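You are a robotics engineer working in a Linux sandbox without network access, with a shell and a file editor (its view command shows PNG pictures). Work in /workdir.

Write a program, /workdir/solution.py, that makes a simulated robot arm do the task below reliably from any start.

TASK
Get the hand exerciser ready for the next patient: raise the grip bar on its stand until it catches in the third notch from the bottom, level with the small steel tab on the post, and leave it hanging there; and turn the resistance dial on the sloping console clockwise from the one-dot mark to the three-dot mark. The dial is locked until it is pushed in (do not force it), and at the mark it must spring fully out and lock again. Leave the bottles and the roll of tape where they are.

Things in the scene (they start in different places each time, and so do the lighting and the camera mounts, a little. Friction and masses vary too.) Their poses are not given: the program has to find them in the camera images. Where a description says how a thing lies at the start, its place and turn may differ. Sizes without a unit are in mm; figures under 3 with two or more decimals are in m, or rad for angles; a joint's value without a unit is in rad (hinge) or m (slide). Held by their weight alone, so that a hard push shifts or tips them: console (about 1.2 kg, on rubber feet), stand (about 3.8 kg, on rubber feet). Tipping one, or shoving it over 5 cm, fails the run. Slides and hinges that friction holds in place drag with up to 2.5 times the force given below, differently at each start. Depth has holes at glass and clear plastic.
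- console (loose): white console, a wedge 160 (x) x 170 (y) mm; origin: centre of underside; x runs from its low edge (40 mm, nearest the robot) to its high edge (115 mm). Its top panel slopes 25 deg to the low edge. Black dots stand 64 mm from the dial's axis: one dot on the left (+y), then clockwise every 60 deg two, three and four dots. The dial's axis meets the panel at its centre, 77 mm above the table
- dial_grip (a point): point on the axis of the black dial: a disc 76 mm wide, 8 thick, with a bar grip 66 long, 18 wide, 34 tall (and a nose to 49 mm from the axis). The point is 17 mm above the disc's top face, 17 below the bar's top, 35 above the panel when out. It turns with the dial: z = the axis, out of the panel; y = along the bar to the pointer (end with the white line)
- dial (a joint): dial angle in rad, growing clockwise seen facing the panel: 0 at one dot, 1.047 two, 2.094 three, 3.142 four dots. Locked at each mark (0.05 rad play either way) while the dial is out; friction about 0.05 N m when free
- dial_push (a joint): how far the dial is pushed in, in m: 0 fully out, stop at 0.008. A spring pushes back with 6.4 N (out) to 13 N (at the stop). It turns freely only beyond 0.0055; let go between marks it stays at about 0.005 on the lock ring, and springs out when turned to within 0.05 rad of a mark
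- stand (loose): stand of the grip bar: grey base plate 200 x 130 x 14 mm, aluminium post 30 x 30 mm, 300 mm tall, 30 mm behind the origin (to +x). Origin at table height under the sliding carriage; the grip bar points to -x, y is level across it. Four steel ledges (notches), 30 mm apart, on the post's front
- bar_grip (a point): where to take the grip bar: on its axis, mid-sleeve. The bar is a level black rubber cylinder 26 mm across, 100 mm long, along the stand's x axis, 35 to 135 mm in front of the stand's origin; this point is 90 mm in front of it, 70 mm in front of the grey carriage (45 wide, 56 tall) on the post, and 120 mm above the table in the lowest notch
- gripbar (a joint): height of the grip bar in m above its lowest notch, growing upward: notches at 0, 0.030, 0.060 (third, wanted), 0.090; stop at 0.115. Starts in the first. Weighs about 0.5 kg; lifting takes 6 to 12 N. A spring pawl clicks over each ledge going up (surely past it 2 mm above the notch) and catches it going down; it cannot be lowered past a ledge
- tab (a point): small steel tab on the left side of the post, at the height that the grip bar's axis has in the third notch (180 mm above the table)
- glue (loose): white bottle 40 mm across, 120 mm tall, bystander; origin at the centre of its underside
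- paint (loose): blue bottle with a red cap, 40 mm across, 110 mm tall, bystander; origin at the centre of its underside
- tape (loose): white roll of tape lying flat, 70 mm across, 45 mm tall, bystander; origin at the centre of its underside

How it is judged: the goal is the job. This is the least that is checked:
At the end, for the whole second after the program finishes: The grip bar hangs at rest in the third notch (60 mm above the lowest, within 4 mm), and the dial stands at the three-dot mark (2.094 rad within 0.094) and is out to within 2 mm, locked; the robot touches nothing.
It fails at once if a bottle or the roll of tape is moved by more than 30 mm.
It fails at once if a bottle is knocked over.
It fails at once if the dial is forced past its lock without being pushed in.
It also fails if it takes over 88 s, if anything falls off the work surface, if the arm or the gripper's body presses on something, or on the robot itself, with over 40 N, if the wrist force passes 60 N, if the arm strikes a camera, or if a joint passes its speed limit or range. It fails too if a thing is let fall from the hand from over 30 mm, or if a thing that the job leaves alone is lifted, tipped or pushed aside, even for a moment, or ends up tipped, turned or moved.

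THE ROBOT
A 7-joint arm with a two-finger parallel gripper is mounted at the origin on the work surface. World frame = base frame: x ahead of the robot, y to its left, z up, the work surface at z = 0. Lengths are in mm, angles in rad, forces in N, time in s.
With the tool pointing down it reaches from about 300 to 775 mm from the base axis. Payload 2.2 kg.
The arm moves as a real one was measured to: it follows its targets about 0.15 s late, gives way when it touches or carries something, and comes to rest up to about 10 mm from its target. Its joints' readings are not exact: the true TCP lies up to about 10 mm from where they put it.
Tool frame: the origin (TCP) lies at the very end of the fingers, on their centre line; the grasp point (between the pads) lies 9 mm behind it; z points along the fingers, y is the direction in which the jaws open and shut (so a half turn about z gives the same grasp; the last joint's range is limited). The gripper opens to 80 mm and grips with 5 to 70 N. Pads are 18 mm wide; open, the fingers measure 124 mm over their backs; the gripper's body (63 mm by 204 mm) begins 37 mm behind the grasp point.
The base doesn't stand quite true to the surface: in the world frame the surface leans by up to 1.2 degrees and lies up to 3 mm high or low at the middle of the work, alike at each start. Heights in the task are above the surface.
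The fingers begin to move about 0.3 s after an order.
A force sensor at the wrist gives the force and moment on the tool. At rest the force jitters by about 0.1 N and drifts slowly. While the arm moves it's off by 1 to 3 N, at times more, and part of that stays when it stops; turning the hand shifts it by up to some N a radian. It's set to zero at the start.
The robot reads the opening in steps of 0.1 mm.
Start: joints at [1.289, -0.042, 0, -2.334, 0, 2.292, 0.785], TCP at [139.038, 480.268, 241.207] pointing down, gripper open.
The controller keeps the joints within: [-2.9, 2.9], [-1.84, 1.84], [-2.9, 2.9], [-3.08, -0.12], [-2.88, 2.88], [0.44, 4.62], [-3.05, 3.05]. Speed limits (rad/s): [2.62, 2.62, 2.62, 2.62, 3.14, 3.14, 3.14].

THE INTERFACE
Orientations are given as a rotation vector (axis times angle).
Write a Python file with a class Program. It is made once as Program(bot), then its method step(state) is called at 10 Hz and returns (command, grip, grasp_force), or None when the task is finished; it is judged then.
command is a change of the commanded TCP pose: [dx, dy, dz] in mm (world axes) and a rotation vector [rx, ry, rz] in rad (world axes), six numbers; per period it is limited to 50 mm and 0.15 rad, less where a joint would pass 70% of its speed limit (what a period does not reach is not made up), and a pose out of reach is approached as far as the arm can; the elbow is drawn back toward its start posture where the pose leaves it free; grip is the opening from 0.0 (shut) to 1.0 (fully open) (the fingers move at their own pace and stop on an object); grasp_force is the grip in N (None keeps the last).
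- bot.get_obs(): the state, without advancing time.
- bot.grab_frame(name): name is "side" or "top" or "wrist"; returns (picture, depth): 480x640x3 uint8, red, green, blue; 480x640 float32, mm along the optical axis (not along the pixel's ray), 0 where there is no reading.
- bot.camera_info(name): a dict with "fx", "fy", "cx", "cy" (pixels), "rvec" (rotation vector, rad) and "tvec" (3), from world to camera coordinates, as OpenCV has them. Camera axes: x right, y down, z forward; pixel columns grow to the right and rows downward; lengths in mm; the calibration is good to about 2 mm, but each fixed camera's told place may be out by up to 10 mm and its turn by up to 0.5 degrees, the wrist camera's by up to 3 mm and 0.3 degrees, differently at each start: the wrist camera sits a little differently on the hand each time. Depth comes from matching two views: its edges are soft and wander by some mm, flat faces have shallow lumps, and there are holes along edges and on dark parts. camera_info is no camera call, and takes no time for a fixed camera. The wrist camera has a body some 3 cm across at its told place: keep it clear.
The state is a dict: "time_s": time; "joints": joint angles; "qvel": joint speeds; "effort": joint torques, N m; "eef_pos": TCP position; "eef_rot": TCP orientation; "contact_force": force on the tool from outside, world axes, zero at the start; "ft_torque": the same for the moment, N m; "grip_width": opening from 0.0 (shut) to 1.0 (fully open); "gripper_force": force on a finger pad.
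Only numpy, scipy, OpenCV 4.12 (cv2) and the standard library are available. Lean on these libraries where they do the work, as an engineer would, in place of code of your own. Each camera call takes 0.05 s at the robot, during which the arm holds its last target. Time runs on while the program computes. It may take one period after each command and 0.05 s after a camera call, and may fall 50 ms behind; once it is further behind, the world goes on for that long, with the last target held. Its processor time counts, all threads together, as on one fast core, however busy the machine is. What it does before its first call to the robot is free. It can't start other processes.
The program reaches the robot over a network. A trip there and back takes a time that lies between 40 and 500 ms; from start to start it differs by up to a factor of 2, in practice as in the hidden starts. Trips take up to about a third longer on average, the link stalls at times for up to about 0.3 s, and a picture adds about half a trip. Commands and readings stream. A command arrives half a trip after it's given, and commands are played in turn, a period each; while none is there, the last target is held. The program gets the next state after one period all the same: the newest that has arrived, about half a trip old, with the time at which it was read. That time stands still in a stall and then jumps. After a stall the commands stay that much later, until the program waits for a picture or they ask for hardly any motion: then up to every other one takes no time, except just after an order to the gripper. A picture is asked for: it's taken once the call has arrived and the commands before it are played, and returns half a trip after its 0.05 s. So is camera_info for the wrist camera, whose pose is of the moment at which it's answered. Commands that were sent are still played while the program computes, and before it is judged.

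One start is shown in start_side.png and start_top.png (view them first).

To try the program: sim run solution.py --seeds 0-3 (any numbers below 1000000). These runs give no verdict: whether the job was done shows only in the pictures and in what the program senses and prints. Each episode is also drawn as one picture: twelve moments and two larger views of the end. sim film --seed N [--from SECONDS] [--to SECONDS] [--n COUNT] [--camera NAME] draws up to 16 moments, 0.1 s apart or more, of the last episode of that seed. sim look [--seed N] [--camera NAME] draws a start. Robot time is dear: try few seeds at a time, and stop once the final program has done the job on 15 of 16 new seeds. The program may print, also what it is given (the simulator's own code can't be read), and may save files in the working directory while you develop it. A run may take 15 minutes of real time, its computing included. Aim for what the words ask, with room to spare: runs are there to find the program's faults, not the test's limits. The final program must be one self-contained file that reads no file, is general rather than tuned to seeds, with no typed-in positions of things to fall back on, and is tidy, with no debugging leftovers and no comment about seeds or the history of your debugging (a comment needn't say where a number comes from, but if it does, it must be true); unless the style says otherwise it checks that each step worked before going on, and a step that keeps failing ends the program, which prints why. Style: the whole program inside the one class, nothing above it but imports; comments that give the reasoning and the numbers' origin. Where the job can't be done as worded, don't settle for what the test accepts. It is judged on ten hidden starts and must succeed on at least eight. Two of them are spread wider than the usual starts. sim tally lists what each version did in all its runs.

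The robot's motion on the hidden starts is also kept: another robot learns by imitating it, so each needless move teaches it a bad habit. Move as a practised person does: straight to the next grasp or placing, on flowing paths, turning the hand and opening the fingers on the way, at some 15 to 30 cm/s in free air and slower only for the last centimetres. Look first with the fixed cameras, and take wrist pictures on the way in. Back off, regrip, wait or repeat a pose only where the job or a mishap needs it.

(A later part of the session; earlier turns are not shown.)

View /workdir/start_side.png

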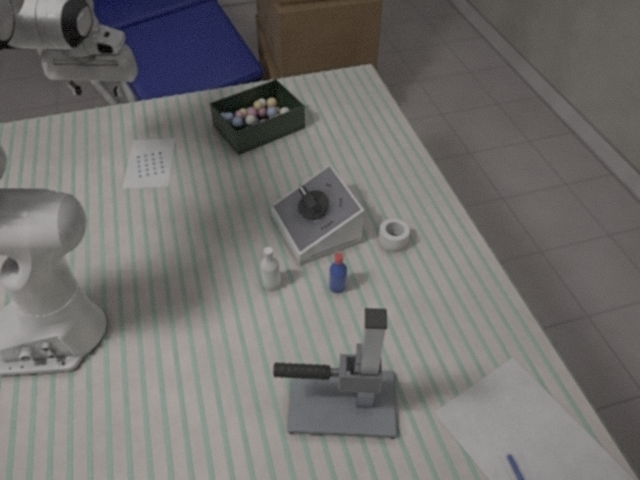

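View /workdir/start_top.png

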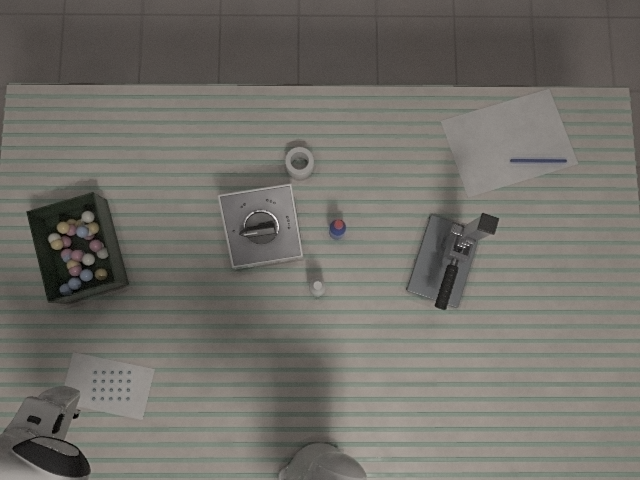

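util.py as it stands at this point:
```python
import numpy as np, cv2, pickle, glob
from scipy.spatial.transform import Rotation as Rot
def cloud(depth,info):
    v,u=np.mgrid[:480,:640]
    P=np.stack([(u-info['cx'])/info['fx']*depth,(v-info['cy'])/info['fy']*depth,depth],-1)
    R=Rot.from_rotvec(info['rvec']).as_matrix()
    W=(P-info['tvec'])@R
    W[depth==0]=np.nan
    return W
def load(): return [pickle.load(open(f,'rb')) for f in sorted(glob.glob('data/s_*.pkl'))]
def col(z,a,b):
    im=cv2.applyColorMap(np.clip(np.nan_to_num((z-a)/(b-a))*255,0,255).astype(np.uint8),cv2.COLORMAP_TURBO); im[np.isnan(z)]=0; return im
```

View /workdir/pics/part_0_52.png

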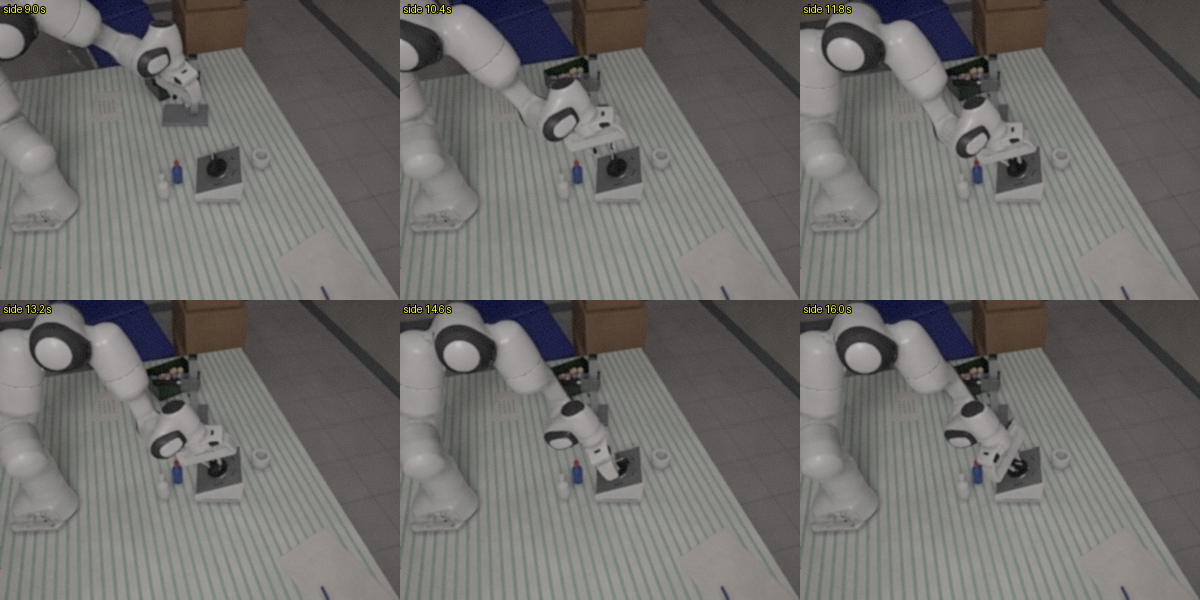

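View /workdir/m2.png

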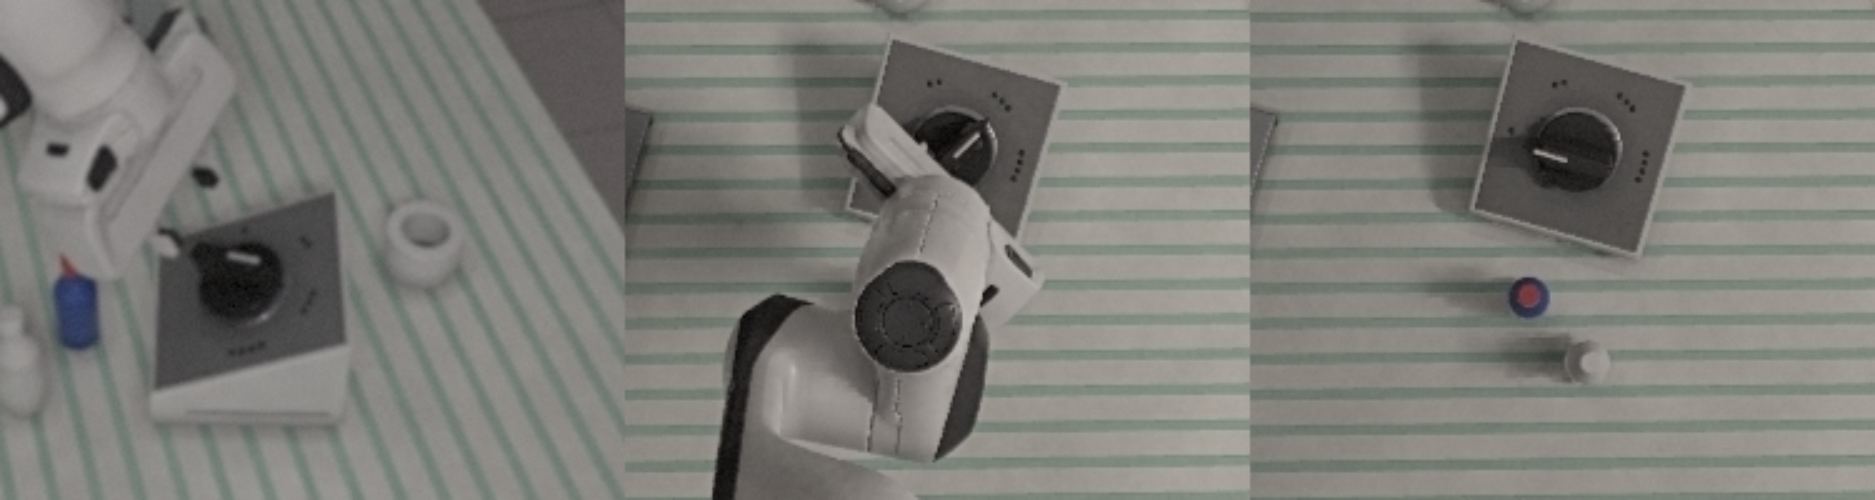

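```bash
cd /workdir; cat solution.py | sed -n 1,420p
```

```bash
cd /workdir; sed -n '421,$p' solution.py; awk 'length>120{print FILENAME": "FNR": "length}' solution.py
```

```text
from types import SimpleNamespace

import cv2
import numpy as np
from scipy.interpolate import BPoly, make_interp_spline
from scipy.optimize import least_squares
from scipy.spatial import cKDTree
from scipy.spatial.transform import Rotation, Slerp


class Program:
    """Hangs the grip bar in its third notch and turns the dial to three dots.

    The top camera finds stand and console to about a centimetre. The hand
    goes to the nearer one first, takes a wrist picture on the way in, and
    judges the rest by wrist force and by its own travel. The job is one
    generator: each `yield` is a control period, after which step() sends the
    wanted pose (pos, rot) plus a trim for the soft arm's give and friction.
    Units are mm, rad, N and s.
    """

    class Stop(Exception):
        """A step that has failed for good; its text says why."""

    # The things, from the task's description.
    POST_HEIGHT = 300.0
    BAR_HEIGHT, BAR_RADIUS, BAR_RISE = 120.0, 13.0, 60.0
    POST_TO_GRIP, GRIP_TO_END = 120.0, 45.0
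    SLOPE, PANEL_HEIGHT = np.radians(25), 77.0
    KNOB_TOP, KNOB_WIDTH = 52.0, 18.0       # the dial's bar grip
    DOT_CIRCLE, MARK_STEP, DIAL_GOAL = 64.0, np.pi / 3, 2 * np.pi / 3
    DIAL_TRAVEL, RING_DEPTH = 8.0, 5.0
    DOT_STEP = 0.134        # rad between the dots of a mark, from wrist pictures

    # The robot.
    PERIOD = 0.1
    LAG = 4                 # periods from a command to its reading, as measured
    STIFFNESS = 1.1         # N/mm along the fingers, as measured in contact
    PAD = 9.0               # the grasp point lies this far behind the TCP
    # Modified Denavit-Hartenberg rows (a, d, quarter turns) of a Franka arm;
    # with the TCP's distance they reproduce the TCP that the robot reports.
    LINKS = ((0, 333, 0), (0, 0, -1), (0, 316, 1), (82.5, 0, 1),
             (-82.5, 384, -1), (0, 0, 1), (88, 0, 1))
    WRIST_TO_TCP = 219.2
    JOINT_SPEEDS = np.array([2.62] * 4 + [3.14] * 3)
    LAST_JOINT = 3.05
    DOWN = Rotation.from_euler("x", np.pi)

    # Choices.
    OPENING = 52.0          # 13 mm spare each side of the bar, and both pads in view
    GRIP_FORCE = 50.0       # holds the dial's push and the bar's drag by friction
    STANDOFF = 75.0         # from here the wrist camera sees the whole part
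    BAR_TILT = np.radians(10)   # leans the wrist camera some 25 mm clear of the post
    KNOB_DEPTH = 22.0       # whole pads on the knob, gripper body high above bottles
    PUSH = 17.0             # the spring's 13 N at the stop, and 4 N for sensor error
    LEAN = 0.4              # force down the slope per unit of push; 0.47 would be plumb
    SPEED, NEAR_SPEED = 280.0, 140.0    # top speeds in free air and within the standoff
    TRIES = 3

    def __init__(self, bot):
        self.bot = bot
        self.state = bot.get_obs()
        self.fresh = True
        self.pos, self.rot = self.pose()
        self.sent = self.pose()
        self.trail = [self.pose()] * self.LAG
        self.trim = np.zeros(6)
        self.forces, self.zero = [np.zeros(3)] * 3, np.zeros(3)
        self.opening = self.OPENING
        self.job = self.work()

    def step(self, state):
        # In a stall of the link the same reading comes again and again.
        self.fresh = state["time_s"] > self.state["time_s"]
        self.state = state
        if self.fresh:
            self.forces = self.forces[1:] + [state["contact_force"]]
        try:
            next(self.job)
        except StopIteration:
            return None
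        except self.Stop as why:
            print("Stopped:", why)
            return None
        self.trail = self.trail[1:] + [(self.pos, self.rot)]
        target = self.pos + self.trim[:3], Rotation.from_rotvec(self.trim[3:]) * self.rot
        command = self.between(self.sent, target)
        self.sent = target
        return command, self.opening / 80.0, self.GRIP_FORCE

    # ------------------------------------------------------------- the job

    def work(self):
        self.survey()
        jobs = [(self.bar.pos, self.raise_bar), (self.dial.pos, self.set_dial)]
        (_, first), (_, second) = sorted(jobs, key=lambda job: np.linalg.norm(job[0] - self.pos))
        yield from first(leaving=False)
        yield from second(leaving=True)
        yield from self.back_off()
        print("Done: the bar hangs in the third notch and the dial is locked at three dots.")

    def raise_bar(self, leaving):
        pos, rot = self.bar_grasp()
        # 10 mm extra from the post, for the top camera's error.
        yield from self.travel(pos - self.bar.frame.apply([10, 0, 0]), rot, leaving)
        for _ in range(self.TRIES):
            self.bar = self.look(self.find_bar, self.bar, "the grip bar")
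            if self.bar.notch > self.BAR_RISE:
                raise self.Stop("the grip bar is above the third notch and cannot be lowered")
            if self.bar.notch == self.BAR_RISE:
                return
            fault = yield from self.grasp(*self.bar_grasp(), 2 * self.BAR_RADIUS)
            if not fault:
                fault = yield from self.lift_and_hang(self.BAR_RISE - self.bar.notch)
            yield from self.release()
            if not fault:
                self.bar.notch = self.BAR_RISE
                return
            print("Grip bar:", fault)
            yield from self.back_off()
        raise self.Stop(f"the grip bar would not hang in the third notch: {fault}")

    def lift_and_hang(self, rise):
        """Lifts the held bar past the ledge and sets it down; returns a fault or None."""
        up, start = self.bar.frame.apply([0, 0, 1]), self.pose()[0]
        height = lambda: (self.pose()[0] - start) @ up
        support = lambda: self.force() @ up
        relieve = lambda: self.give_way(support() * up)
        # The pawl is past the ledge at +2, and the next is at +30. The arm hangs
        # 10 to 18 mm under its target with the bar's 6 to 12 N and its own
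        # friction, so a target of +23 puts the bar near +8. A pull of over
        # 25 N this far out would begin to tip the stand.
        jammed = lambda: support() < -25
        yield from self.slide(start + (rise + 23) * up, 1.3, relieve, until=jammed)
        yield from self.creep(2 * up, 24, relieve, until=lambda: height() > rise + 3.5 or jammed())
        cleared = height() > rise + 2
        # Friction alone may hold the bar above the ledge, so press it down until
        # it carries the hand. A bar that has not cleared goes to the notch below.
        level = rise if cleared else 30 * max(0, (height() - 2) // 30)
        seated = lambda: support() > 2 and abs(height() - level) < 4 and self.speed(up) < 5
        yield from self.slide(self.pose()[0] + (level - 2 - height()) * up, 0.8, relieve)
        yield from self.creep(-1.5 * up, 15, relieve, until=lambda: seated() or support() > 15)
        if not cleared:
            return "it did not rise past the ledge"
        if not seated():
            return f"it came to rest after {height():.0f} mm, not {rise:.0f}"
        return None

    def set_dial(self, leaving):
        yield from self.travel(*self.dial_grasp(), leaving, turn=self.DIAL_GOAL)
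        for _ in range(self.TRIES):
            self.dial = self.look(self.find_dial, self.dial, "the dial")
            if self.dial.out and abs(self.dial.angle - self.DIAL_GOAL) < 0.1:
                return
            pos, rot = self.dial_grasp()
            if rot.apply([1, 0, 0]) @ self.rot.apply([1, 0, 0]) < 0:
                rot = rot * Rotation.from_euler("z", np.pi)     # the same grasp, nearer by
            fault = yield from self.grasp(pos, rot, self.KNOB_WIDTH)
            if not fault:
                fault = yield from self.push_and_turn(rot)
            yield from self.release()
            if not fault:
                return
            print("Dial:", fault)
            yield from self.back_off()
        raise self.Stop(f"the dial would not lock at three dots: {fault}")

    def push_and_turn(self, grasp_rot):
        """Pushes the held dial in, turns it and lets it out; returns a fault or None."""
        inward, start = self.axis(grasp_rot), self.pose()[0]
        if not self.dial.out:
            start = start - self.RING_DEPTH * inward
        depth = lambda: (self.pose()[0] - start) @ inward
        push = lambda: -self.force() @ inward

        # A push along the sloping axis alone can slide the console (it has been
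        # seen to slip at 0.3 of its load), and the tape may lie right behind it.
        # So the hand also bears down the slope, which makes the force near plumb.
        bearing = inward - self.LEAN * self.dial.frame.apply([1, 0, 0])
        relieve = lambda: self.give_way(-max(push(), 0) * bearing)

        # The target must cover the dial's travel, the arm's give and 2 mm for its
        # friction. Where a mm takes over 0.005 rad of the joints, the arm was
        # measured to be up to twice as stiff.
        joint_rate = np.linalg.norm(np.linalg.pinv(self.jacobian(self.state["joints"]))[:, :3] @ inward)
        give = self.PUSH / (self.STIFFNESS * np.clip(joint_rate / 0.005, 1, 1.6))
        target = start + self.DIAL_TRAVEL * inward + (give + 2) * bearing
        # Only depth and force together show the dial to be in: it is free beyond
        # 5.5 mm, where the spring pushes with 11 N.
        is_in = lambda: depth() > 7 and push() > 12
        yield from self.slide(target, 0.9, relieve)
        yield from self.creep(1.5 * inward, 15, relieve, until=lambda: is_in() or push() > 25)
        if is_in():
            fault = yield from self.turn(grasp_rot, bearing)
        else:
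            fault = f"it went in {depth():.1f} mm under {push():.0f} N"

        # Ease off with the fingers still shut: at a mark the spring brings the
        # hand back all 8 mm, between marks only 3. Never pull: the console is light.
        bottom = depth()
        is_out = lambda: bottom - depth() > 6.5
        yield from self.slide(self.pose()[0] - (bottom + 2) * inward, 0.9, relieve)
        yield from self.creep(-inward, 8, relieve, until=lambda: is_out() or push() < -1)
        if not fault and not is_out():
            fault = f"it sprang out only {bottom - depth():.1f} mm"
        return fault

    def turn(self, grasp_rot, bearing):
        """Turns the pushed-in dial to the goal; returns a fault or None."""
        inward, angle = self.axis(grasp_rot), self.DIAL_GOAL - self.dial.angle
        goal = Rotation.from_rotvec(inward * angle) * grasp_rot
        torque = self.state["ft_torque"] @ inward
        # The elbow swings as the hand turns, which changes the arm's give; a
        # little more push than wanted is harmless.
        keep_push = lambda: self.give_way(-np.clip(-self.force() @ inward, self.PUSH, self.PUSH + 3) * bearing)
        # The hand circles the dial's own axis, wherever on the knob it has closed.
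        arm = self.pose()[0] - self.dial.pos
        arm -= inward * (arm @ inward)
        for share in np.diff(self.ramp(0.7 + abs(angle) / 1.3), prepend=0):
            # A free dial takes 0.13 N m at most; side forces were seen to add 0.3.
            if abs(self.state["ft_torque"] @ inward - torque) > 0.7:
                self.rot, self.trim[3:] = self.pose()[1], 0
                return "it resists turning"
            bit = Rotation.from_rotvec(inward * angle * share)
            self.pos, self.rot = self.pos + bit.apply(arm) - arm, bit * self.rot
            arm = bit.apply(arm)
            keep_push()
            yield
        # The lock takes the dial within 0.05 rad; half of that is left for the
        # picture's error and the give of the pads.
        for _ in range(25):
            short = (goal * self.pose()[1].inv()).as_rotvec() @ inward
            if abs(short) < 0.025:
                return None
            if self.fresh and abs(self.twist()[3:] @ inward) < 0.08:
                self.trim[3:] += np.clip(0.2 * short, -0.02, 0.02) * inward
            keep_push()
            yield
        return f"the hand stayed {short:.2f} rad from the mark"

    def bar_grasp(self):
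        """Hand pose with the jaws across the bar and the pads on its axis."""
        rot = self.bar.frame * Rotation.from_euler("y", -self.BAR_TILT) * self.DOWN
        return self.bar.pos + self.bar.frame.apply([0, 0, self.bar.notch]) + self.PAD * self.axis(rot), rot

    def dial_grasp(self):
        """Hand pose on the dial's axis, with the jaws across the knob."""
        rot = self.dial.frame * Rotation.from_euler("z", np.pi / 2 - self.dial.angle) * self.DOWN
        return self.dial.pos + self.dial.frame.apply([0, 0, self.dial.top - self.KNOB_DEPTH]), rot

    # ---------------------------------------------------------- short moves

    def grasp(self, pos, rot, width):
        """Goes in along the fingers and closes them; returns a fault or None."""
        # Most of what the arm lacks of its target here is friction, and will be
        # lacking at the part too; the rest is lag.
        self.trim = 0.7 * self.between(self.pose(), self.sent)
        start = self.sent[0] - self.trim[:3]
        turned = Rotation.from_rotvec(-self.trim[3:]) * self.sent[1]
        self.trail = [(start, turned)] * self.LAG
        self.zero = self.state["contact_force"]
        axis, way = self.axis(rot), self.between((start, turned), (pos, rot))
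        along = axis * (way[:3] @ axis)
        # Line up in the first half of the way, before the tips reach the part.
        s = np.linspace(0, 1, 21)[:, None]
        lined = np.sin(np.pi * np.minimum(s, 0.5))
        points = start + along * s + (way[:3] - along) * lined
        rots = Rotation.from_rotvec(way[3:] * lined) * turned
        for _ in self.follow(points, rots, self.NEAR_SPEED, ease_in=0.1, ease_out=0.7):
            self.correct(axis)
            if -self.force() @ axis > 10:
                self.pos, self.trim[:3] = self.pose()[0], 0
                return "the fingers struck something on the way in"
            yield
        # The fingers need 0.6 s to reach the part, in which the arm settles. They
        # centre it by themselves, but must not twist the dial against its lock.
        for _ in range(30):
            error = self.between(self.pose(), (pos, rot))
            short, speed = error[:3] @ axis, self.speed(axis)
            if (np.linalg.norm(np.cross(error[:3], axis)) < 7 and abs(error[3:] @ axis) < 0.025
                    and abs(short) < 4 + 0.1 * speed):
                break
            self.correct(axis)
            if self.fresh and speed < 15 and -self.force() @ axis < 5:
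                self.trim[:3] += axis * np.clip(0.25 * short, -3, 3)
            yield
        else:
            return "the hand did not come to the grasp pose"
        self.opening = 0.0
        for _ in range(25):
            if self.state["gripper_force"] > 0.6 * self.GRIP_FORCE or self.width() < width - 4:
                break
            if self.width() > self.OPENING - 3:
                self.correct(axis)
                if self.force() @ axis > -3:
                    self.zero = self.state["contact_force"]
            yield
        # Friction leaves the resting arm up to 8 mm from its target. More than that
        # is motion that the controller dropped, and is struck from the books.
        gap = self.sent[0] - self.pose()[0]
        dropped = gap * (1 - 8 / max(np.linalg.norm(gap), 8))
        self.sent = self.sent[0] - dropped, self.sent[1]
        self.trim[:3] -= dropped
        if abs(self.width() - width) > 4:
            return f"the fingers closed to {self.width():.0f} mm, not {width:.0f}"
        return None

    def release(self):
        """Opens the fingers, which let go before the lagging arm starts its next move."""
        self.opening = self.OPENING
        for _ in range(2):
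            yield

    def back_off(self):
        """Withdraws along the fingers to where the wrist camera sees the part."""
        points = self.pos - np.outer(np.linspace(0, self.STANDOFF, 11), self.axis(self.rot))
        for _ in self.follow(points, Rotation.concatenate([self.rot] * 11), self.NEAR_SPEED, 0.4, 0.6):
            self.check_free()
            yield
        if self.width() < self.OPENING - 10:
            raise self.Stop("the gripper does not open")

    def slide(self, target, seconds, relieve, until=lambda: False):
        """Moves the arm's target to a point, slowly at the end where the held part meets its stop."""
        way = target - (self.pos + self.trim[:3])
        for share in np.diff(self.ramp(seconds, ease_in=0.2, ease_out=0.6), prepend=0):
            if until():
                return
            self.pos = self.pos + way * share
            relieve()
            yield

    def creep(self, step, limit, relieve, until):
        """Waits for a condition; adds small steps to the target while the arm is stuck."""
        size = np.linalg.norm(step)
        for tick in range(25):
            if until():
                return
            if self.fresh and tick >= 2 and limit > 0 and self.speed(step / size) < 8:
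                self.pos, limit = self.pos + step, limit - size
            relieve()
            yield

    def give_way(self, wanted):
        """Moves the target so that the force on the hand tends to the wanted one.

        The first 1.5 N of the difference may be the sensor's error and are left alone.
        """
        if self.fresh:
            excess = self.force() - wanted
            excess *= 1 - 1.5 / max(np.linalg.norm(excess), 1.5)
            self.pos = self.pos + 0.15 * excess / self.STIFFNESS

    def check_free(self):
        """Ends the program if the hand meets something where it should be free."""
        # Until the fingers are open, the part just put down may still bear on them.
        if np.linalg.norm(self.force()) > (20 if self.width() > self.OPENING - 10 else 40):
            raise self.Stop("the hand has run into something")

    def correct(self, axis):
        """Trims away a share of the tracking error, except the lag along an axis."""
        if self.fresh:
            error = self.between(self.pose(), self.trail[0])
            error[:3] -= axis * (error[:3] @ axis)
            # Errors beyond the 4 mm of the arm's friction are only lag, as is much
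            # of the rest while it moves. The gain is stable at twice the usual lag.
            error[:3] *= 4 / max(np.linalg.norm(error[:3]), 4) * (0.4 if self.speed(axis) > 25 else 1)
            self.trim = self.trim + 0.12 * error

    def ramp(self, seconds, ease_in=0.4, ease_out=0.4):
        """Progress from 0 to 1, one value a period, with eased start and end."""
        count = int(np.ceil(seconds / self.PERIOD - 1e-6))
        times = (np.arange(count) + 0.5) * self.PERIOD
        rate = (np.sin(np.pi / 2 * np.minimum(times / ease_in, 1))
                * np.sin(np.pi / 2 * np.minimum(times[::-1] / ease_out, 1))) ** 2
        return np.cumsum(rate) / rate.sum()

    # ----------------------------------------------------------- long moves

    def travel(self, pos, rot, leaving, turn=0.0):
        """One curve through free air to the standoff before a grasp pose.

        `turn` is how far the hand must turn after the grasp. If the last joint
        lacks the room, the hand arrives half a turn round, which is the same grasp.
        """
        goal = pos - self.STANDOFF * self.axis(rot)
        tilt, yaw = self.tilt_and_yaw(rot)
        points, rots = self.plan_path(goal, tilt, yaw, leaving)
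        if turn:
            # The margin covers the rehearsal's error, up to 0.25 rad in recorded runs.
            extreme = self.last_joint_extreme(points, rots, turn)
            if abs(extreme) > self.LAST_JOINT - 0.35:
                other = self.plan_path(goal, tilt, yaw + np.pi * np.sign(extreme), leaving)
                if abs(self.last_joint_extreme(*other, turn)) < abs(extreme):
                    points, rots = other
        # The trim belongs to the place that is left. The long ease at the end
        # leaves the hand nearly still for its picture.
        trim = self.trim
        for s in self.follow(points, rots, self.SPEED, ease_in=0.4, ease_out=0.8):
            self.trim = trim * min(1.0, 2 * (1 - s))
            self.check_free()
            yield

    def follow(self, points, rots, speed, ease_in, ease_out):
        """Sets the wanted pose along a path, as fast as hand and joints allow; yields the progress."""
        clock, _ = self.rehearse(points, rots, speed, self.state["joints"])
        path, turn = make_interp_spline(clock, points, k=1), Slerp(clock, rots)
        for s in self.ramp(clock[-1] + (ease_in + ease_out) / 2, ease_in, ease_out).clip(0, 1):
            self.pos, self.rot = path(s * clock[-1]), turn(s * clock[-1])
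            yield s

    def plan_path(self, goal, goal_tilt, goal_yaw, leaving):
        """The shortest of a family of Bezier curves that keeps the hand clear."""
        s = np.linspace(0, 1, 41)
        smooth = lambda a, b: 0.5 - 0.5 * np.cos(np.pi * np.clip((s - a) / (b - a), 0, 1))
        # Count whole turns of the hand as the last joint does, which points it
        # straight away from the base at a quarter of pi.
        tilt, yaw = self.tilt_and_yaw(self.rot)
        rough = np.arctan2(self.pos[1], self.pos[0]) + np.pi / 4 - self.state["joints"][6]
        yaw += 2 * np.pi * round((rough - yaw) / (2 * np.pi))
```

```text
        # The hand does not turn until the fingers are off the part. It is most
        # upright in mid-flight: tilted outward, joints 5 and 7 nearly line up,
        # and a sweep would then need them to whirl.
        clear = 0.15 if leaving else 0.0
        tilts = np.outer(1 - smooth(clear, 0.7), tilt) + np.outer(smooth(0.3, 1), goal_tilt)
        yaws = yaw + (goal_yaw - yaw) * smooth(clear, 1)
        rots = Rotation.from_rotvec(tilts) * Rotation.from_rotvec(np.outer(yaws, [0, 0, 1])) * self.DOWN
        balls = np.einsum("nij,bj->nbi", rots.as_matrix(), self.hand[:, :3])
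        obstacles = self.obstacles()

        # The curve leaves and arrives along the fingers; a detour draws its
        # middle toward the base or upward.
        out = -self.axis(self.rot)
        head = [self.pos] + ([self.pos + 45 * out, self.pos + 100 * out] if leaving else [])
        tail = [goal - 45 * self.axis(rots[-1]), goal]
        middle = (head[-1] + tail[0]) / 2
        inward = -np.r_[middle[:2], 0] / np.linalg.norm(middle[:2])
        detours = [(back, high) for back in (0, 70, 140, 210, 280) for high in (0, 90, 180, 360)]
        best = None
        for back, high in sorted(detours, key=lambda detour: np.hypot(*detour)):
            controls = np.array(head + [middle + back * inward + high * self.up] + tail)
            points = BPoly(controls[:, None], [0, 1])(s)
            # A leaving hand starts out around the part, so its first 65 mm don't count.
            away = np.linalg.norm(points - self.pos, axis=1) > (65 if leaving else 0)
            reach = obstacles.query((points[:, None] + balls)[away], distance_upper_bound=110)[0]
            gaps = (reach - self.hand[:, 3]).min(axis=1)
            if best is None or gaps.min() > best[0] + 2:
                best = gaps.min(), points
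            # 40 mm covers the top camera's error and the arm's; the ends are as they are.
            if gaps.min() >= min(40, gaps[0] - 2, gaps[-1] - 2):
                break
        if best[0] < 5:
            raise self.Stop("there is no free path to the next part")
        return best[1], rots

    def obstacles(self):
        """What the top camera saw on the table, with the post and the bar in full."""
        post = [(self.POST_TO_GRIP + x, y, z) for x in (-15, 15) for y in (-15, 15)
                for z in np.linspace(0, self.POST_HEIGHT - self.BAR_HEIGHT, 19)]
        bar = [(x, 0, self.bar.notch + self.BAR_RADIUS) for x in range(-45, 100, 10)]
        carriage = [(70, y, self.bar.notch + 28) for y in (-22, 0, 22)]
        return cKDTree(np.vstack([self.clutter, self.bar.pos + self.bar.frame.apply(post + bar + carriage)]))

    def rehearse(self, points, rots, speed, joints, dwell=0.0):
        """Earliest time and expected joints at each point of a path; `dwell` is extra time."""
        moves = np.c_[np.diff(points, axis=0), (rots[1:] * rots[:-1].inv()).as_rotvec()]
        times, path = [0.0], [np.array(joints)]
        for move in moves:
            jacobian = self.jacobian(path[-1])
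            inverse = np.linalg.pinv(jacobian)
            change = inverse @ move
            # The controller drops what goes beyond 1.5 rad/s at the hand or 70 % of
            # a joint's speed. Joints are the limit where the wrist straightens out,
            # as it does over a console that is near and faces the robot.
            times.append(max(np.linalg.norm(move[:3]) / speed, np.linalg.norm(move[3:]) / 1.3,
                             np.max(np.abs(change) / (0.5 * self.JOINT_SPEEDS))) + dwell / len(moves))
            # It also draws the elbow back; weights and rate are fitted to recorded runs.
            drift = (inverse @ jacobian - np.eye(7)) @ (path[-1] * [0, 0, 1, 0, 0.5, 0, 0])
            drift *= 0.25 / max(np.abs(drift).max(), 0.25)
            path.append(path[-1] + change + drift * times[-1])
        return np.cumsum(times), np.array(path)

    def last_joint_extreme(self, points, rots, turn):
        """The last joint's angle nearest a limit, in the approach, push and turn after a path."""
        s, axis = np.linspace(0, 1, 16), self.axis(rots[-1])
        # The target goes in by the dial's travel and the arm's give as well.
        inward = points[-1] + np.outer(s, axis) * (self.STANDOFF + self.DIAL_TRAVEL + self.PUSH / self.STIFFNESS)
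        spin = lambda angle: Rotation.from_rotvec(np.outer(s, axis) * angle) * rots[-1]
        _, coming = self.rehearse(points, rots, self.SPEED, self.state["joints"], dwell=0.7)
        _, pushing = self.rehearse(inward, spin(0), self.NEAR_SPEED, coming[-1], dwell=2.0)
        _, turning = self.rehearse(np.tile(inward[-1], (len(s), 1)), spin(turn), self.NEAR_SPEED, pushing[-1], dwell=1.5)
        return max(np.r_[pushing[:, 6], turning[:, 6]], key=abs)

    def jacobian(self, joints):
        frame, axes, origins = np.eye(4), [], []
        for (a, d, twist), angle in zip(self.LINKS, joints):
            c, s, ct = np.cos(angle), np.sin(angle), 1 - abs(twist)
            frame = frame @ np.array([[c, -s, 0, a], [s * ct, c * ct, -twist, -d * twist],
                                      [s * twist, c * twist, ct, d * ct], [0, 0, 0, 1]])
            axes.append(frame[:3, 2])
            origins.append(frame[:3, 3])
        tcp = origins[-1] + self.WRIST_TO_TCP * axes[-1]
        return np.vstack([np.cross(axes, tcp - np.array(origins)).T, np.transpose(axes)])

    # ------------------------------------------------------- the top camera

    def survey(self):
        """Finds table, stand, console and obstacles, while the arm is out of the way."""
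        # The wrist camera's place on the hand, asked for once while the arm is still.
        self.wrist_info = self.bot.camera_info("wrist")
        eye, turn = self.camera_pose(self.wrist_info)
        pos, rot = self.pose()
        self.mount = rot.inv().apply(eye - pos), rot.inv() * turn
        # The hand as balls (x, y, z, radius): fingers, body, wrist and camera.
        self.hand = np.array([(0, y, z, 15) for y in (-35, 35) for z in (-12, -35)]
                             + [(0, y, -82, 42) for y in (-70, -25, 25, 70)]
                             + [(0, 0, z, 60) for z in (-150, -220)] + [(*self.mount[0], 22)])
        info = self.bot.camera_info("top")
        for _ in range(self.TRIES):
            view = self.view(*self.bot.grab_frame("top"), info, *self.camera_pose(info))
            # The surface is within 30 mm of z = 0 for all its lean and the camera's error.
            near = (np.abs(view.points[..., 2]) < 30) & (np.linalg.norm(view.points, axis=2) < 900)
            self.table, self.up = self.fit_plane(view.points[near][::5], (12, 6, 6))
            height = (view.points - self.table) @ self.up
            self.bar, self.dial = self.find_stand(view, height), self.find_console(view, height)
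            if self.bar and self.dial:
                break
        else:
            raise self.Stop(f"the top camera does not show the {'console' if self.bar else 'stand'}")
        # Clutter is all that stands on the table, except the arm, which alone is
        # taller than the post, and the finger tips under it.
        _, labels = cv2.connectedComponents((height > 25).astype(np.uint8))
        arm = np.isin(labels, np.unique(labels[height > self.POST_HEIGHT + 50]))
        seen = view.points[(height > 25) & ~arm]
        self.clutter = seen[np.linalg.norm(seen[:, :2] - self.pos[:2], axis=1) > 130]

    def find_stand(self, view, height):
        """The post is the one slim thing 300 mm tall; the black bar gives its heading."""
        count, labels = cv2.connectedComponents((height > 200).astype(np.uint8))
        tops = []
        for label in range(1, count):
            points, heights = view.points[labels == label], height[labels == label]
            top = np.percentile(heights, 90)
            points = points[heights > top - 25]
            if len(points) >= 6 and abs(top - self.POST_HEIGHT) < 25 and np.ptp(points, axis=0).max() < 80:
                tops.append(points)
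        if not tops:
            return None
        post = np.median(max(tops, key=len), axis=0)
        post -= self.up * ((post - self.table) @ self.up - self.BAR_HEIGHT)
        # Black rubber may have no depth, so its pixels are put at the bar's known height.
        toward = post - self.on_plane(view.eye, view.rays, post, self.up)
        reach = np.linalg.norm(toward, axis=2)
        dark = view.grey < 0.45 * np.median(view.grey[np.abs(height) < 6])
        toward = toward[(reach > 70) & (reach < 160) & dark & ~(height < 85)]
        if len(toward) < 15:
            return None
        toward /= np.linalg.norm(toward, axis=1, keepdims=True)
        agree = toward @ toward.T
        heading = toward[agree[(agree > np.cos(0.12)).sum(axis=1).argmax()] > np.cos(0.25)].mean(axis=0)
        frame = self.frame(heading, self.up)
        return SimpleNamespace(pos=post - frame.apply([self.POST_TO_GRIP, 0, 0]), frame=frame, notch=0)

    def find_console(self, view, height):
        """The panel is the largest flat face that slopes by 25 degrees."""
        smooth = cv2.GaussianBlur(view.filled.astype(np.float32), (0, 0), 1.5)
        normals = np.cross(np.gradient(smooth, axis=0), np.gradient(smooth, axis=1))
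        cosine = np.abs(normals @ self.up) / (np.linalg.norm(normals, axis=2) + 1e-9)
        band = (height > 35) & (height < 120)       # the panel runs from 40 to 115 mm
        sloping = band & (np.abs(np.arccos(cosine.clip(0, 1)) - self.SLOPE) < 0.18)
        _, labels, stats, _ = cv2.connectedComponentsWithStats(sloping.astype(np.uint8))
        points, labels = view.points[band], labels[band]
        best = None
        for label in 1 + np.argsort(-stats[1:, cv2.CC_STAT_AREA])[:6]:
            face = points[labels == label]
            if len(face) < 20:
                break
            # Grow the patch over its plane, as far as a panel can reach.
            for _ in range(4):
                centre, normal = self.fit_plane(face, (6, 4))
                face = points[(np.abs((points - centre) @ normal) < 4)
                              & (np.linalg.norm(points - centre, axis=1) < 125)]
            if abs(np.arccos(normal @ self.up) - self.SLOPE) < 0.08 and (best is None or len(face) > len(best[0])):
                best = face, centre, normal
        if best is None or len(best[0]) < 300:
            return None
        face, centre, normal = best
        frame = self.frame(self.up, normal)
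        uphill, across, _ = frame.as_matrix().T
        centre = centre + across * np.percentile((face - centre) @ across, [3, 97]).mean()
        centre += uphill * (self.PANEL_HEIGHT - (centre - self.table) @ self.up) / (uphill @ self.up)
        return SimpleNamespace(pos=centre, frame=frame, angle=0.0, top=self.KNOB_TOP)

    # ----------------------------------------------------- the wrist camera

    def look(self, find, expected, name):
        """Takes wrist pictures until `find` makes out its part in one."""
        for _ in range(self.TRIES):
            before = self.pose()
            frame = self.bot.grab_frame("wrist")
            self.state = self.bot.get_obs()
            # The slowing arm has made some 60 % of its way between the two readings
            # when the picture is taken (found by comparing with pictures at rest).
            moved = 0.6 * self.between(before, self.pose())
            found = find(self.wrist_view(frame, before[0] + moved[:3], Rotation.from_rotvec(moved[3:]) * before[1]))
            if found:
                # The top camera's error is much the same for the rest of the scene.
                shift = found.pos - expected.pos
                self.clutter, self.bar.pos, self.dial.pos = (
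                    self.clutter + shift, self.bar.pos + shift, self.dial.pos + shift)
                return found
        raise self.Stop(f"the wrist camera does not show {name}")

    def wrist_view(self, frame, pos, rot):
        """A view without the fingers, shifted so that they are centred on the TCP."""
        view = self.view(*frame, self.wrist_info, pos + rot.apply(self.mount[0]), rot * self.mount[1])
        _, side, ahead = np.moveaxis((view.points - pos) @ rot.as_matrix(), 2, 0)
        # The pads' inner edges lie evenly about the centre line; if they seem not
        # to, that is the mount's error (up to 3 mm) in the way the jaws shut.
        pads = side[(ahead > -17) & (ahead < -5) & (np.abs(side) < 45)]
        if min((pads > 0).sum(), (pads < 0).sum()) > 100:
            error = (np.percentile(pads[pads > 0], 3) + np.percentile(pads[pads < 0], 97)) / 2
            if abs(error) < 4:
                shift = rot.apply([0, error, 0])
                view.points, view.eye = view.points - shift, view.eye - shift
        view.points[cv2.dilate((ahead < 12).astype(np.uint8), np.ones((9, 9), np.uint8)) > 0] = np.nan
        return view

    def find_bar(self, view):
        """Fits a level cylinder to the bar, and the table beside the base plate."""
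        points = view.points[np.isfinite(view.points[..., 0])]
        x, y, _ = self.bar.frame.inv().apply(points - self.bar.pos).T
        height = (points - self.table) @ self.up
        ground = (np.abs(y) > 85) & (np.abs(height) < 40)
        if ground.sum() < 500:
            return None
        ground &= np.abs(height - np.median(height[ground])) < 10
        table, up = self.fit_plane(points[ground][::10], (5, 3, 2))
        height = (points - table) @ up
        # The carriage begins 70 mm behind the grip point; stay well short of it.
        rubber = points[(height > 105) & (height < 235) & (np.abs(y) < 45) & (x < 35) & (x > -85)]
        if len(rubber) < 300:
            return None
        frame = self.frame(self.bar.frame.apply([1, 0, 0]), up)
        x, y, z = frame.inv().apply(rubber[::len(rubber) // 300] - self.bar.pos).T
        miss = lambda p: np.hypot(y - p[0] - p[1] * x, z - p[2]) - self.BAR_RADIUS
        fit = least_squares(miss, [np.median(y), 0, np.median(z) - 10], loss="cauchy", x_scale=[1, 0.03, 1])
        side, slant, level = fit.x
        on = np.abs(fit.fun) < 2.5
        if on.mean() < 0.6 or np.ptp(x[on]) < 45:
            return None
        along = np.percentile(x[on], 1) + self.GRIP_TO_END
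        pos = self.bar.pos + frame.apply([along, side + slant * along, level])
        # The notches are 30 mm apart; `pos` is the grip point in the lowest one.
        notch = 30 * round(((pos - table) @ up - self.BAR_HEIGHT) / 30)
        return SimpleNamespace(pos=pos - notch * up, frame=self.frame(frame.apply([1, slant, 0]), up), notch=notch)

    def find_dial(self, view):
        """Depth gives the dial's axis and knob; the dots give the marks' angles."""
        x, y, z = np.moveaxis((view.points - self.dial.pos) @ self.dial.frame.as_matrix(), 2, 0)
        near = (np.hypot(x, y) < 80) & (np.abs(z) < 45)
        if near.sum() < 500:
            return None
        # Most of this is panel, so the median finds it whatever the top camera's error.
        panel = near & (np.abs(z - np.median(z[near])) < 8)
        point, normal = self.fit_plane(view.points[panel][::5], (4, 2, 1.5))
        origin = self.dial.pos - normal * ((self.dial.pos - point) @ normal)
        frame = self.frame(self.up, normal)
        # Places on the panel are complex numbers: uphill + 1j * to the left.
        flat = lambda points: (points - origin) @ frame.as_matrix() @ [1, 1j, 0]
        height = (view.points - origin) @ normal

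        # The knob's top face: 5 mm lower if the dial rests on its lock ring.
        knob = (np.hypot(x, y) < 80) & (np.abs(height - self.KNOB_TOP) < 12)
        if knob.sum() < 150:
            return None
        top = np.median(height[knob])
        face = flat(view.points[knob & (np.abs(height - top) < 2)])
        # Its ends look alike in depth, but the dial lies between one and three dots.
        angle = (np.pi / 2 - np.angle(np.mean((face - face.mean()) ** 2)) / 2 + 0.5) % np.pi - 0.5
        pointer = 1j * np.exp(-1j * angle)
        face = face / pointer
        # The root of the nose shifts the face's middle by about 1.5 mm.
        middle = pointer * complex(np.percentile(face.real, [1, 99]).mean() - 1.5, np.median(face.imag))

        rays = self.spots(view, np.abs(height) < 3)
        fit = self.fit_dots(flat(self.on_plane(view.eye, rays, origin, normal)), middle)
        if fit is None:
            return None
        centre, turn = fit
        angle += turn
        # Pictures read the top 2 mm low; the threshold lies halfway to the ring.
        out = top > self.KNOB_TOP - 2 - self.RING_DEPTH / 2
        return SimpleNamespace(pos=origin + frame.apply([centre.real, centre.imag, 0]),
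                               frame=frame * Rotation.from_euler("z", turn), top=top, out=out,
                               angle=self.MARK_STEP * round(angle / self.MARK_STEP) if out else angle)

    @staticmethod
    def spots(view, surface):
        """Rays to the small dark spots on a surface; closing the picture wipes them out."""
        plain = cv2.morphologyEx(view.grey, cv2.MORPH_CLOSE, np.ones((13, 13), np.uint8))
        surface = cv2.morphologyEx(surface.astype(np.uint8), cv2.MORPH_CLOSE, np.ones((11, 11), np.uint8))
        # Glare takes most of the contrast, so a spot is cut at half its own darkness.
        darkness = (1 - view.grey / np.maximum(plain, 1).astype(np.float32)) * surface
        spots = (darkness > 0.08) & (darkness > 0.5 * cv2.dilate(darkness, np.ones((7, 7), np.uint8)))
        count, labels, stats, _ = cv2.connectedComponentsWithStats(spots.astype(np.uint8))
        # The dots measure some 7 pixels across from the standoff.
        return np.reshape([view.rays[labels == k].mean(axis=0) for k in range(1, count)
                           if stats[k, cv2.CC_STAT_AREA] > 15 and 4 < stats[k, 2:4].min() <= stats[k, 2:4].max() < 13],
                          (-1, 3))

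    def fit_dots(self, spots, middle):
        """Centre and turn of the ten dots' pattern among spots, given the knob's middle."""
        pattern = np.array([1j * self.DOT_CIRCLE * np.exp(-1j * (mark * self.MARK_STEP + (k - mark / 2) * self.DOT_STEP))
                            for mark in range(4) for k in range(mark + 1)])
        # Each pairing of a spot with a dot votes for a centre near the knob's middle.
        # The slope gives the heading only roughly, so a range of turns is tried.
        best = []
        for turn in np.arange(-0.24, 0.25, 0.02):
            votes = (spots[:, None] - pattern * np.exp(1j * turn)).ravel()
            for vote in votes[np.abs(votes - middle) < 6]:
                best = max(best, np.flatnonzero(np.abs(votes - vote) < 2), key=len)
        if len(best) < 3:
            return None
        seen, model = spots[best // len(pattern)], pattern[best % len(pattern)]
        if len(best) < 5:       # glare or the fingers hide most dots, so the knob helps out
            seen, model = np.r_[seen, middle], np.r_[model, 0]
        turn = np.angle(np.vdot(model - model.mean(), seen - seen.mean()))
        return seen.mean() - model.mean() * np.exp(1j * turn), turn

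    # -------------------------------------------------- readings and geometry

    def pose(self):
        return np.array(self.state["eef_pos"]), Rotation.from_rotvec(self.state["eef_rot"])

    def force(self):
        """Force on the hand, less what the sensor showed just before the grasp.

        The median of three readings drops the spike of a touch or a click.
        """
        return np.median(self.forces, axis=0) - self.zero

    def twist(self):
        return self.jacobian(self.state["joints"]) @ self.state["qvel"]

    def speed(self, direction):
        return abs(self.twist()[:3] @ direction)

    def width(self):
        return 80.0 * self.state["grip_width"]

    @staticmethod
    def axis(rot):
        return rot.apply([0, 0, 1])

    @staticmethod
    def between(start, end):
        """The change from one pose to another, as six numbers in world axes."""
        return np.r_[end[0] - start[0], (end[1] * start[1].inv()).as_rotvec()]

    @staticmethod
    def frame(x_toward, z):
        """The frame with this z axis whose x axis is nearest to `x_toward`."""
        return Rotation.align_vectors([z, x_toward], [[0, 0, 1], [1, 0, 0]], weights=[np.inf, 1])[0]

    def tilt_and_yaw(self, rot):
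        tilt = Rotation.align_vectors([self.axis(rot)], [[0, 0, -1]])[0]
        x, y, _ = (tilt.inv() * rot).apply([1, 0, 0])
        return tilt.as_rotvec(), np.arctan2(y, x)

    @staticmethod
    def camera_pose(info):
        turn = Rotation.from_rotvec(info["rvec"]).inv()
        return -turn.apply(info["tvec"]), turn

    @staticmethod
    def view(picture, depth, info, eye, turn):
        """Brightness, ray and world point (NaN without depth) of every second pixel."""
        v, u = np.mgrid[:depth.shape[0]:2, :depth.shape[1]:2]
        rays = np.dstack([(u - info["cx"]) / info["fx"], (v - info["cy"]) / info["fy"], np.ones(u.shape)])
        rays = rays @ turn.as_matrix().T
        depth = cv2.medianBlur(depth, 3)[::2, ::2, None]
        filled = eye + rays * depth
        grey = cv2.blur(cv2.cvtColor(picture, cv2.COLOR_RGB2GRAY), (3, 3))[::2, ::2]
        return SimpleNamespace(eye=eye, rays=rays, grey=grey, filled=filled, points=np.where(depth > 0, filled, np.nan))

    @staticmethod
    def on_plane(eye, rays, point, normal):
        return eye + rays * ((point - eye) @ normal / (rays @ normal))[..., None]

    @staticmethod
    def fit_plane(points, tolerances):
        """A point and the upward normal of a plane, refitted to ever closer points."""
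        kept = points
        for tolerance in (*tolerances, 0):
            if len(kept) < 3:
                break
            centre = kept.mean(axis=0)
            normal = np.linalg.eigh(np.cov(kept.T))[1][:, 0]
            kept = points[np.abs((points - centre) @ normal) < tolerance]
        return centre, normal * np.sign(normal[2])
solution.py: 491: 121
solution.py: 714: 121
```

```bash
cd /workdir; cat > edit8.py <<'E'
s=open('solution.py').read()
def rep(a,b):
    global s
    assert s.count(a)==1,a
    s=s.replace(a,b)
rep("to about a centimetre. The hand\n    goes","to within some 3 cm. The hand\n    goes")
rep("    POST_TO_GRIP, GRIP_TO_END = 120.0, 45.0\n","    POST_TO_GRIP, GRIP_TO_END, NOTCH_STEP = 120.0, 45.0, 30\n")
rep("30 * max(0, (height() - 2) // 30)","self.NOTCH_STEP * max(0, (height() - 2) // self.NOTCH_STEP)")
rep("""        # The notches are 30 mm apart; `pos` is the grip point in the lowest one.
        notch = 30 * round(((pos - table) @ up - self.BAR_HEIGHT) / 30)""","""        # What is kept is the grip point in the lowest notch, and the rise above it.
        notch = self.NOTCH_STEP * round(((pos - table) @ up - self.BAR_HEIGHT) / self.NOTCH_STEP)""")
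rep("this far out would begin","this far out could begin")
rep("""        _, turning = self.rehearse(np.tile(inward[-1], (len(s), 1)), spin(turn), self.NEAR_SPEED, pushing[-1], dwell=1.5)
""","""        _, turning = self.rehearse(inward[[-1] * len(s)], spin(turn), self.NEAR_SPEED, pushing[-1], dwell=1.5)
""")
rep("""        pattern = np.array([1j * self.DOT_CIRCLE * np.exp(-1j * (mark * self.MARK_STEP + (k - mark / 2) * self.DOT_STEP))
                            for mark in range(4) for k in range(mark + 1)])
""","""        angles = [mark * self.MARK_STEP + (k - mark / 2) * self.DOT_STEP for mark in range(4) for k in range(mark + 1)]
        pattern = 1j * self.DOT_CIRCLE * np.exp(-1j * np.array(angles))
""")
rep("""        self.fresh = True
        self.pos, self.rot = self.pose()
        self.sent = self.pose()
        self.trail = [self.pose()] * self.LAG
        self.trim = np.zeros(6)
""","""        self.fresh = True
        self.pos, self.rot = self.pose()            # the wanted pose
        self.trail = [self.pose()] * self.LAG       # its last values, oldest first
        self.trim = np.zeros(6)
        self.sent = self.pose()                     # the target: wanted pose plus trim
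""")
rep("    def twist(self):\n","    def twist(self):\n        \"\"\"The hand's speed and rate of turn.\"\"\"\n")
rep("""    def tilt_and_yaw(self, rot):
""","""    def tilt_and_yaw(self, rot):
        \"\"\"A hand's orientation as a lean from straight down, and a heading.\"\"\"
""")
open('solution.py','w').write(s)
E
python3 edit8.py; cat > off3.py <<'E'
from util import *
import solution, off
src=open('solution.py').read().replace("        if len(toward) < 15:","        print('barpx',len(toward),end=' ')\n        if len(toward) < 15:").replace("        face, centre, normal = best\n","        face, centre, normal = best; print('face',len(face),end=' ')\n").replace("        # What is kept","        print('END height %.1f'%((pos-table)@up),end='')\n        # What is kept")
ns={}; exec(src,ns)
for f in sorted(glob.glob('data/r_*')):
    d=pickle.load(open(f,'rb')); g=lambda a,b:[p for p in d['pics'] if p[0]==a and p[1]==b]
    P=ns['Program'](off.Bot(d['o0'],g('pic','top')[0][2]+(g('info','top')[0][2],),g('info','wrist')[0][2])); P.survey()
    P.state=d['log'][-1]['st']; w=d['end']['wrist']
    if np.linalg.norm(P.state['eef_pos']-d['bar']['pos'])<170:
        P.bar.pos=d['bar']['pos']; P.find_bar(P.view(*w,*P.camera_pose(w[2])))
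    print()
E
python3 off3.py; sim run solution.py --seeds 100-103
```

```text
barpx 126 face 840 END height 179.9
barpx 143 face 869 END height 180.0
barpx 171 face 842 
barpx 123 face 824 END height 180.0
barpx 141 face 845 
barpx 125 face 825 END height 179.9
barpx 103 face 856 
barpx 207 face 899 
barpx 103 face 856 
barpx 207 face 899 
barpx 154 face 867 END height 179.5
barpx 107 face 839 
barpx 117 face 849 END height 180.1
barpx 150 face 933 
barpx 110 face 880 
barpx 107 face 839 END height 180.6
barpx 169 face 898 
barpx 127 face 895 
barpx 230 face 862 
barpx 136 face 851 END height 179.1
seed 100: ran (18.92 s)
  peaks (forces smoothed over 0.04 s; joint_speed as a share of its limit): {'wrist_N': 18.13, 'joint_speed': 0.47}
  printed:
    Done: the bar hangs in the third notch and the dial is locked at three dots.
seed 101: ran (19.23 s, 0.1 s of it while the program computed)
  peaks (forces smoothed over 0.04 s; joint_speed as a share of its limit): {'wrist_N': 25.45, 'joint_speed': 0.51}
  printed:
    Done: the bar hangs in the third notch and the dial is locked at three dots.
seed 102: ran (20.67 s)
  peaks (forces smoothed over 0.04 s; joint_speed as a share of its limit): {'wrist_N': 27.08, 'joint_speed': 0.51}
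  printed:
    Done: the bar hangs in the third notch and the dial is locked at three dots.
seed 103: ran (20.42 s)
  peaks (forces smoothed over 0.04 s; joint_speed as a share of its limit): {'wrist_N': 21.87, 'joint_speed': 0.64}
  printed:
    Done: the bar hangs in the third notch and the dial is locked at three dots.
seed 100 drawn, picture: /workdir/pics/film_34_100.png
seed 101 drawn, picture: /workdir/pics/film_34_101.png
seed 102 drawn, picture: /workdir/pics/film_34_102.png
seed 103 drawn, picture: /workdir/pics/film_34_103.png
4 run
```

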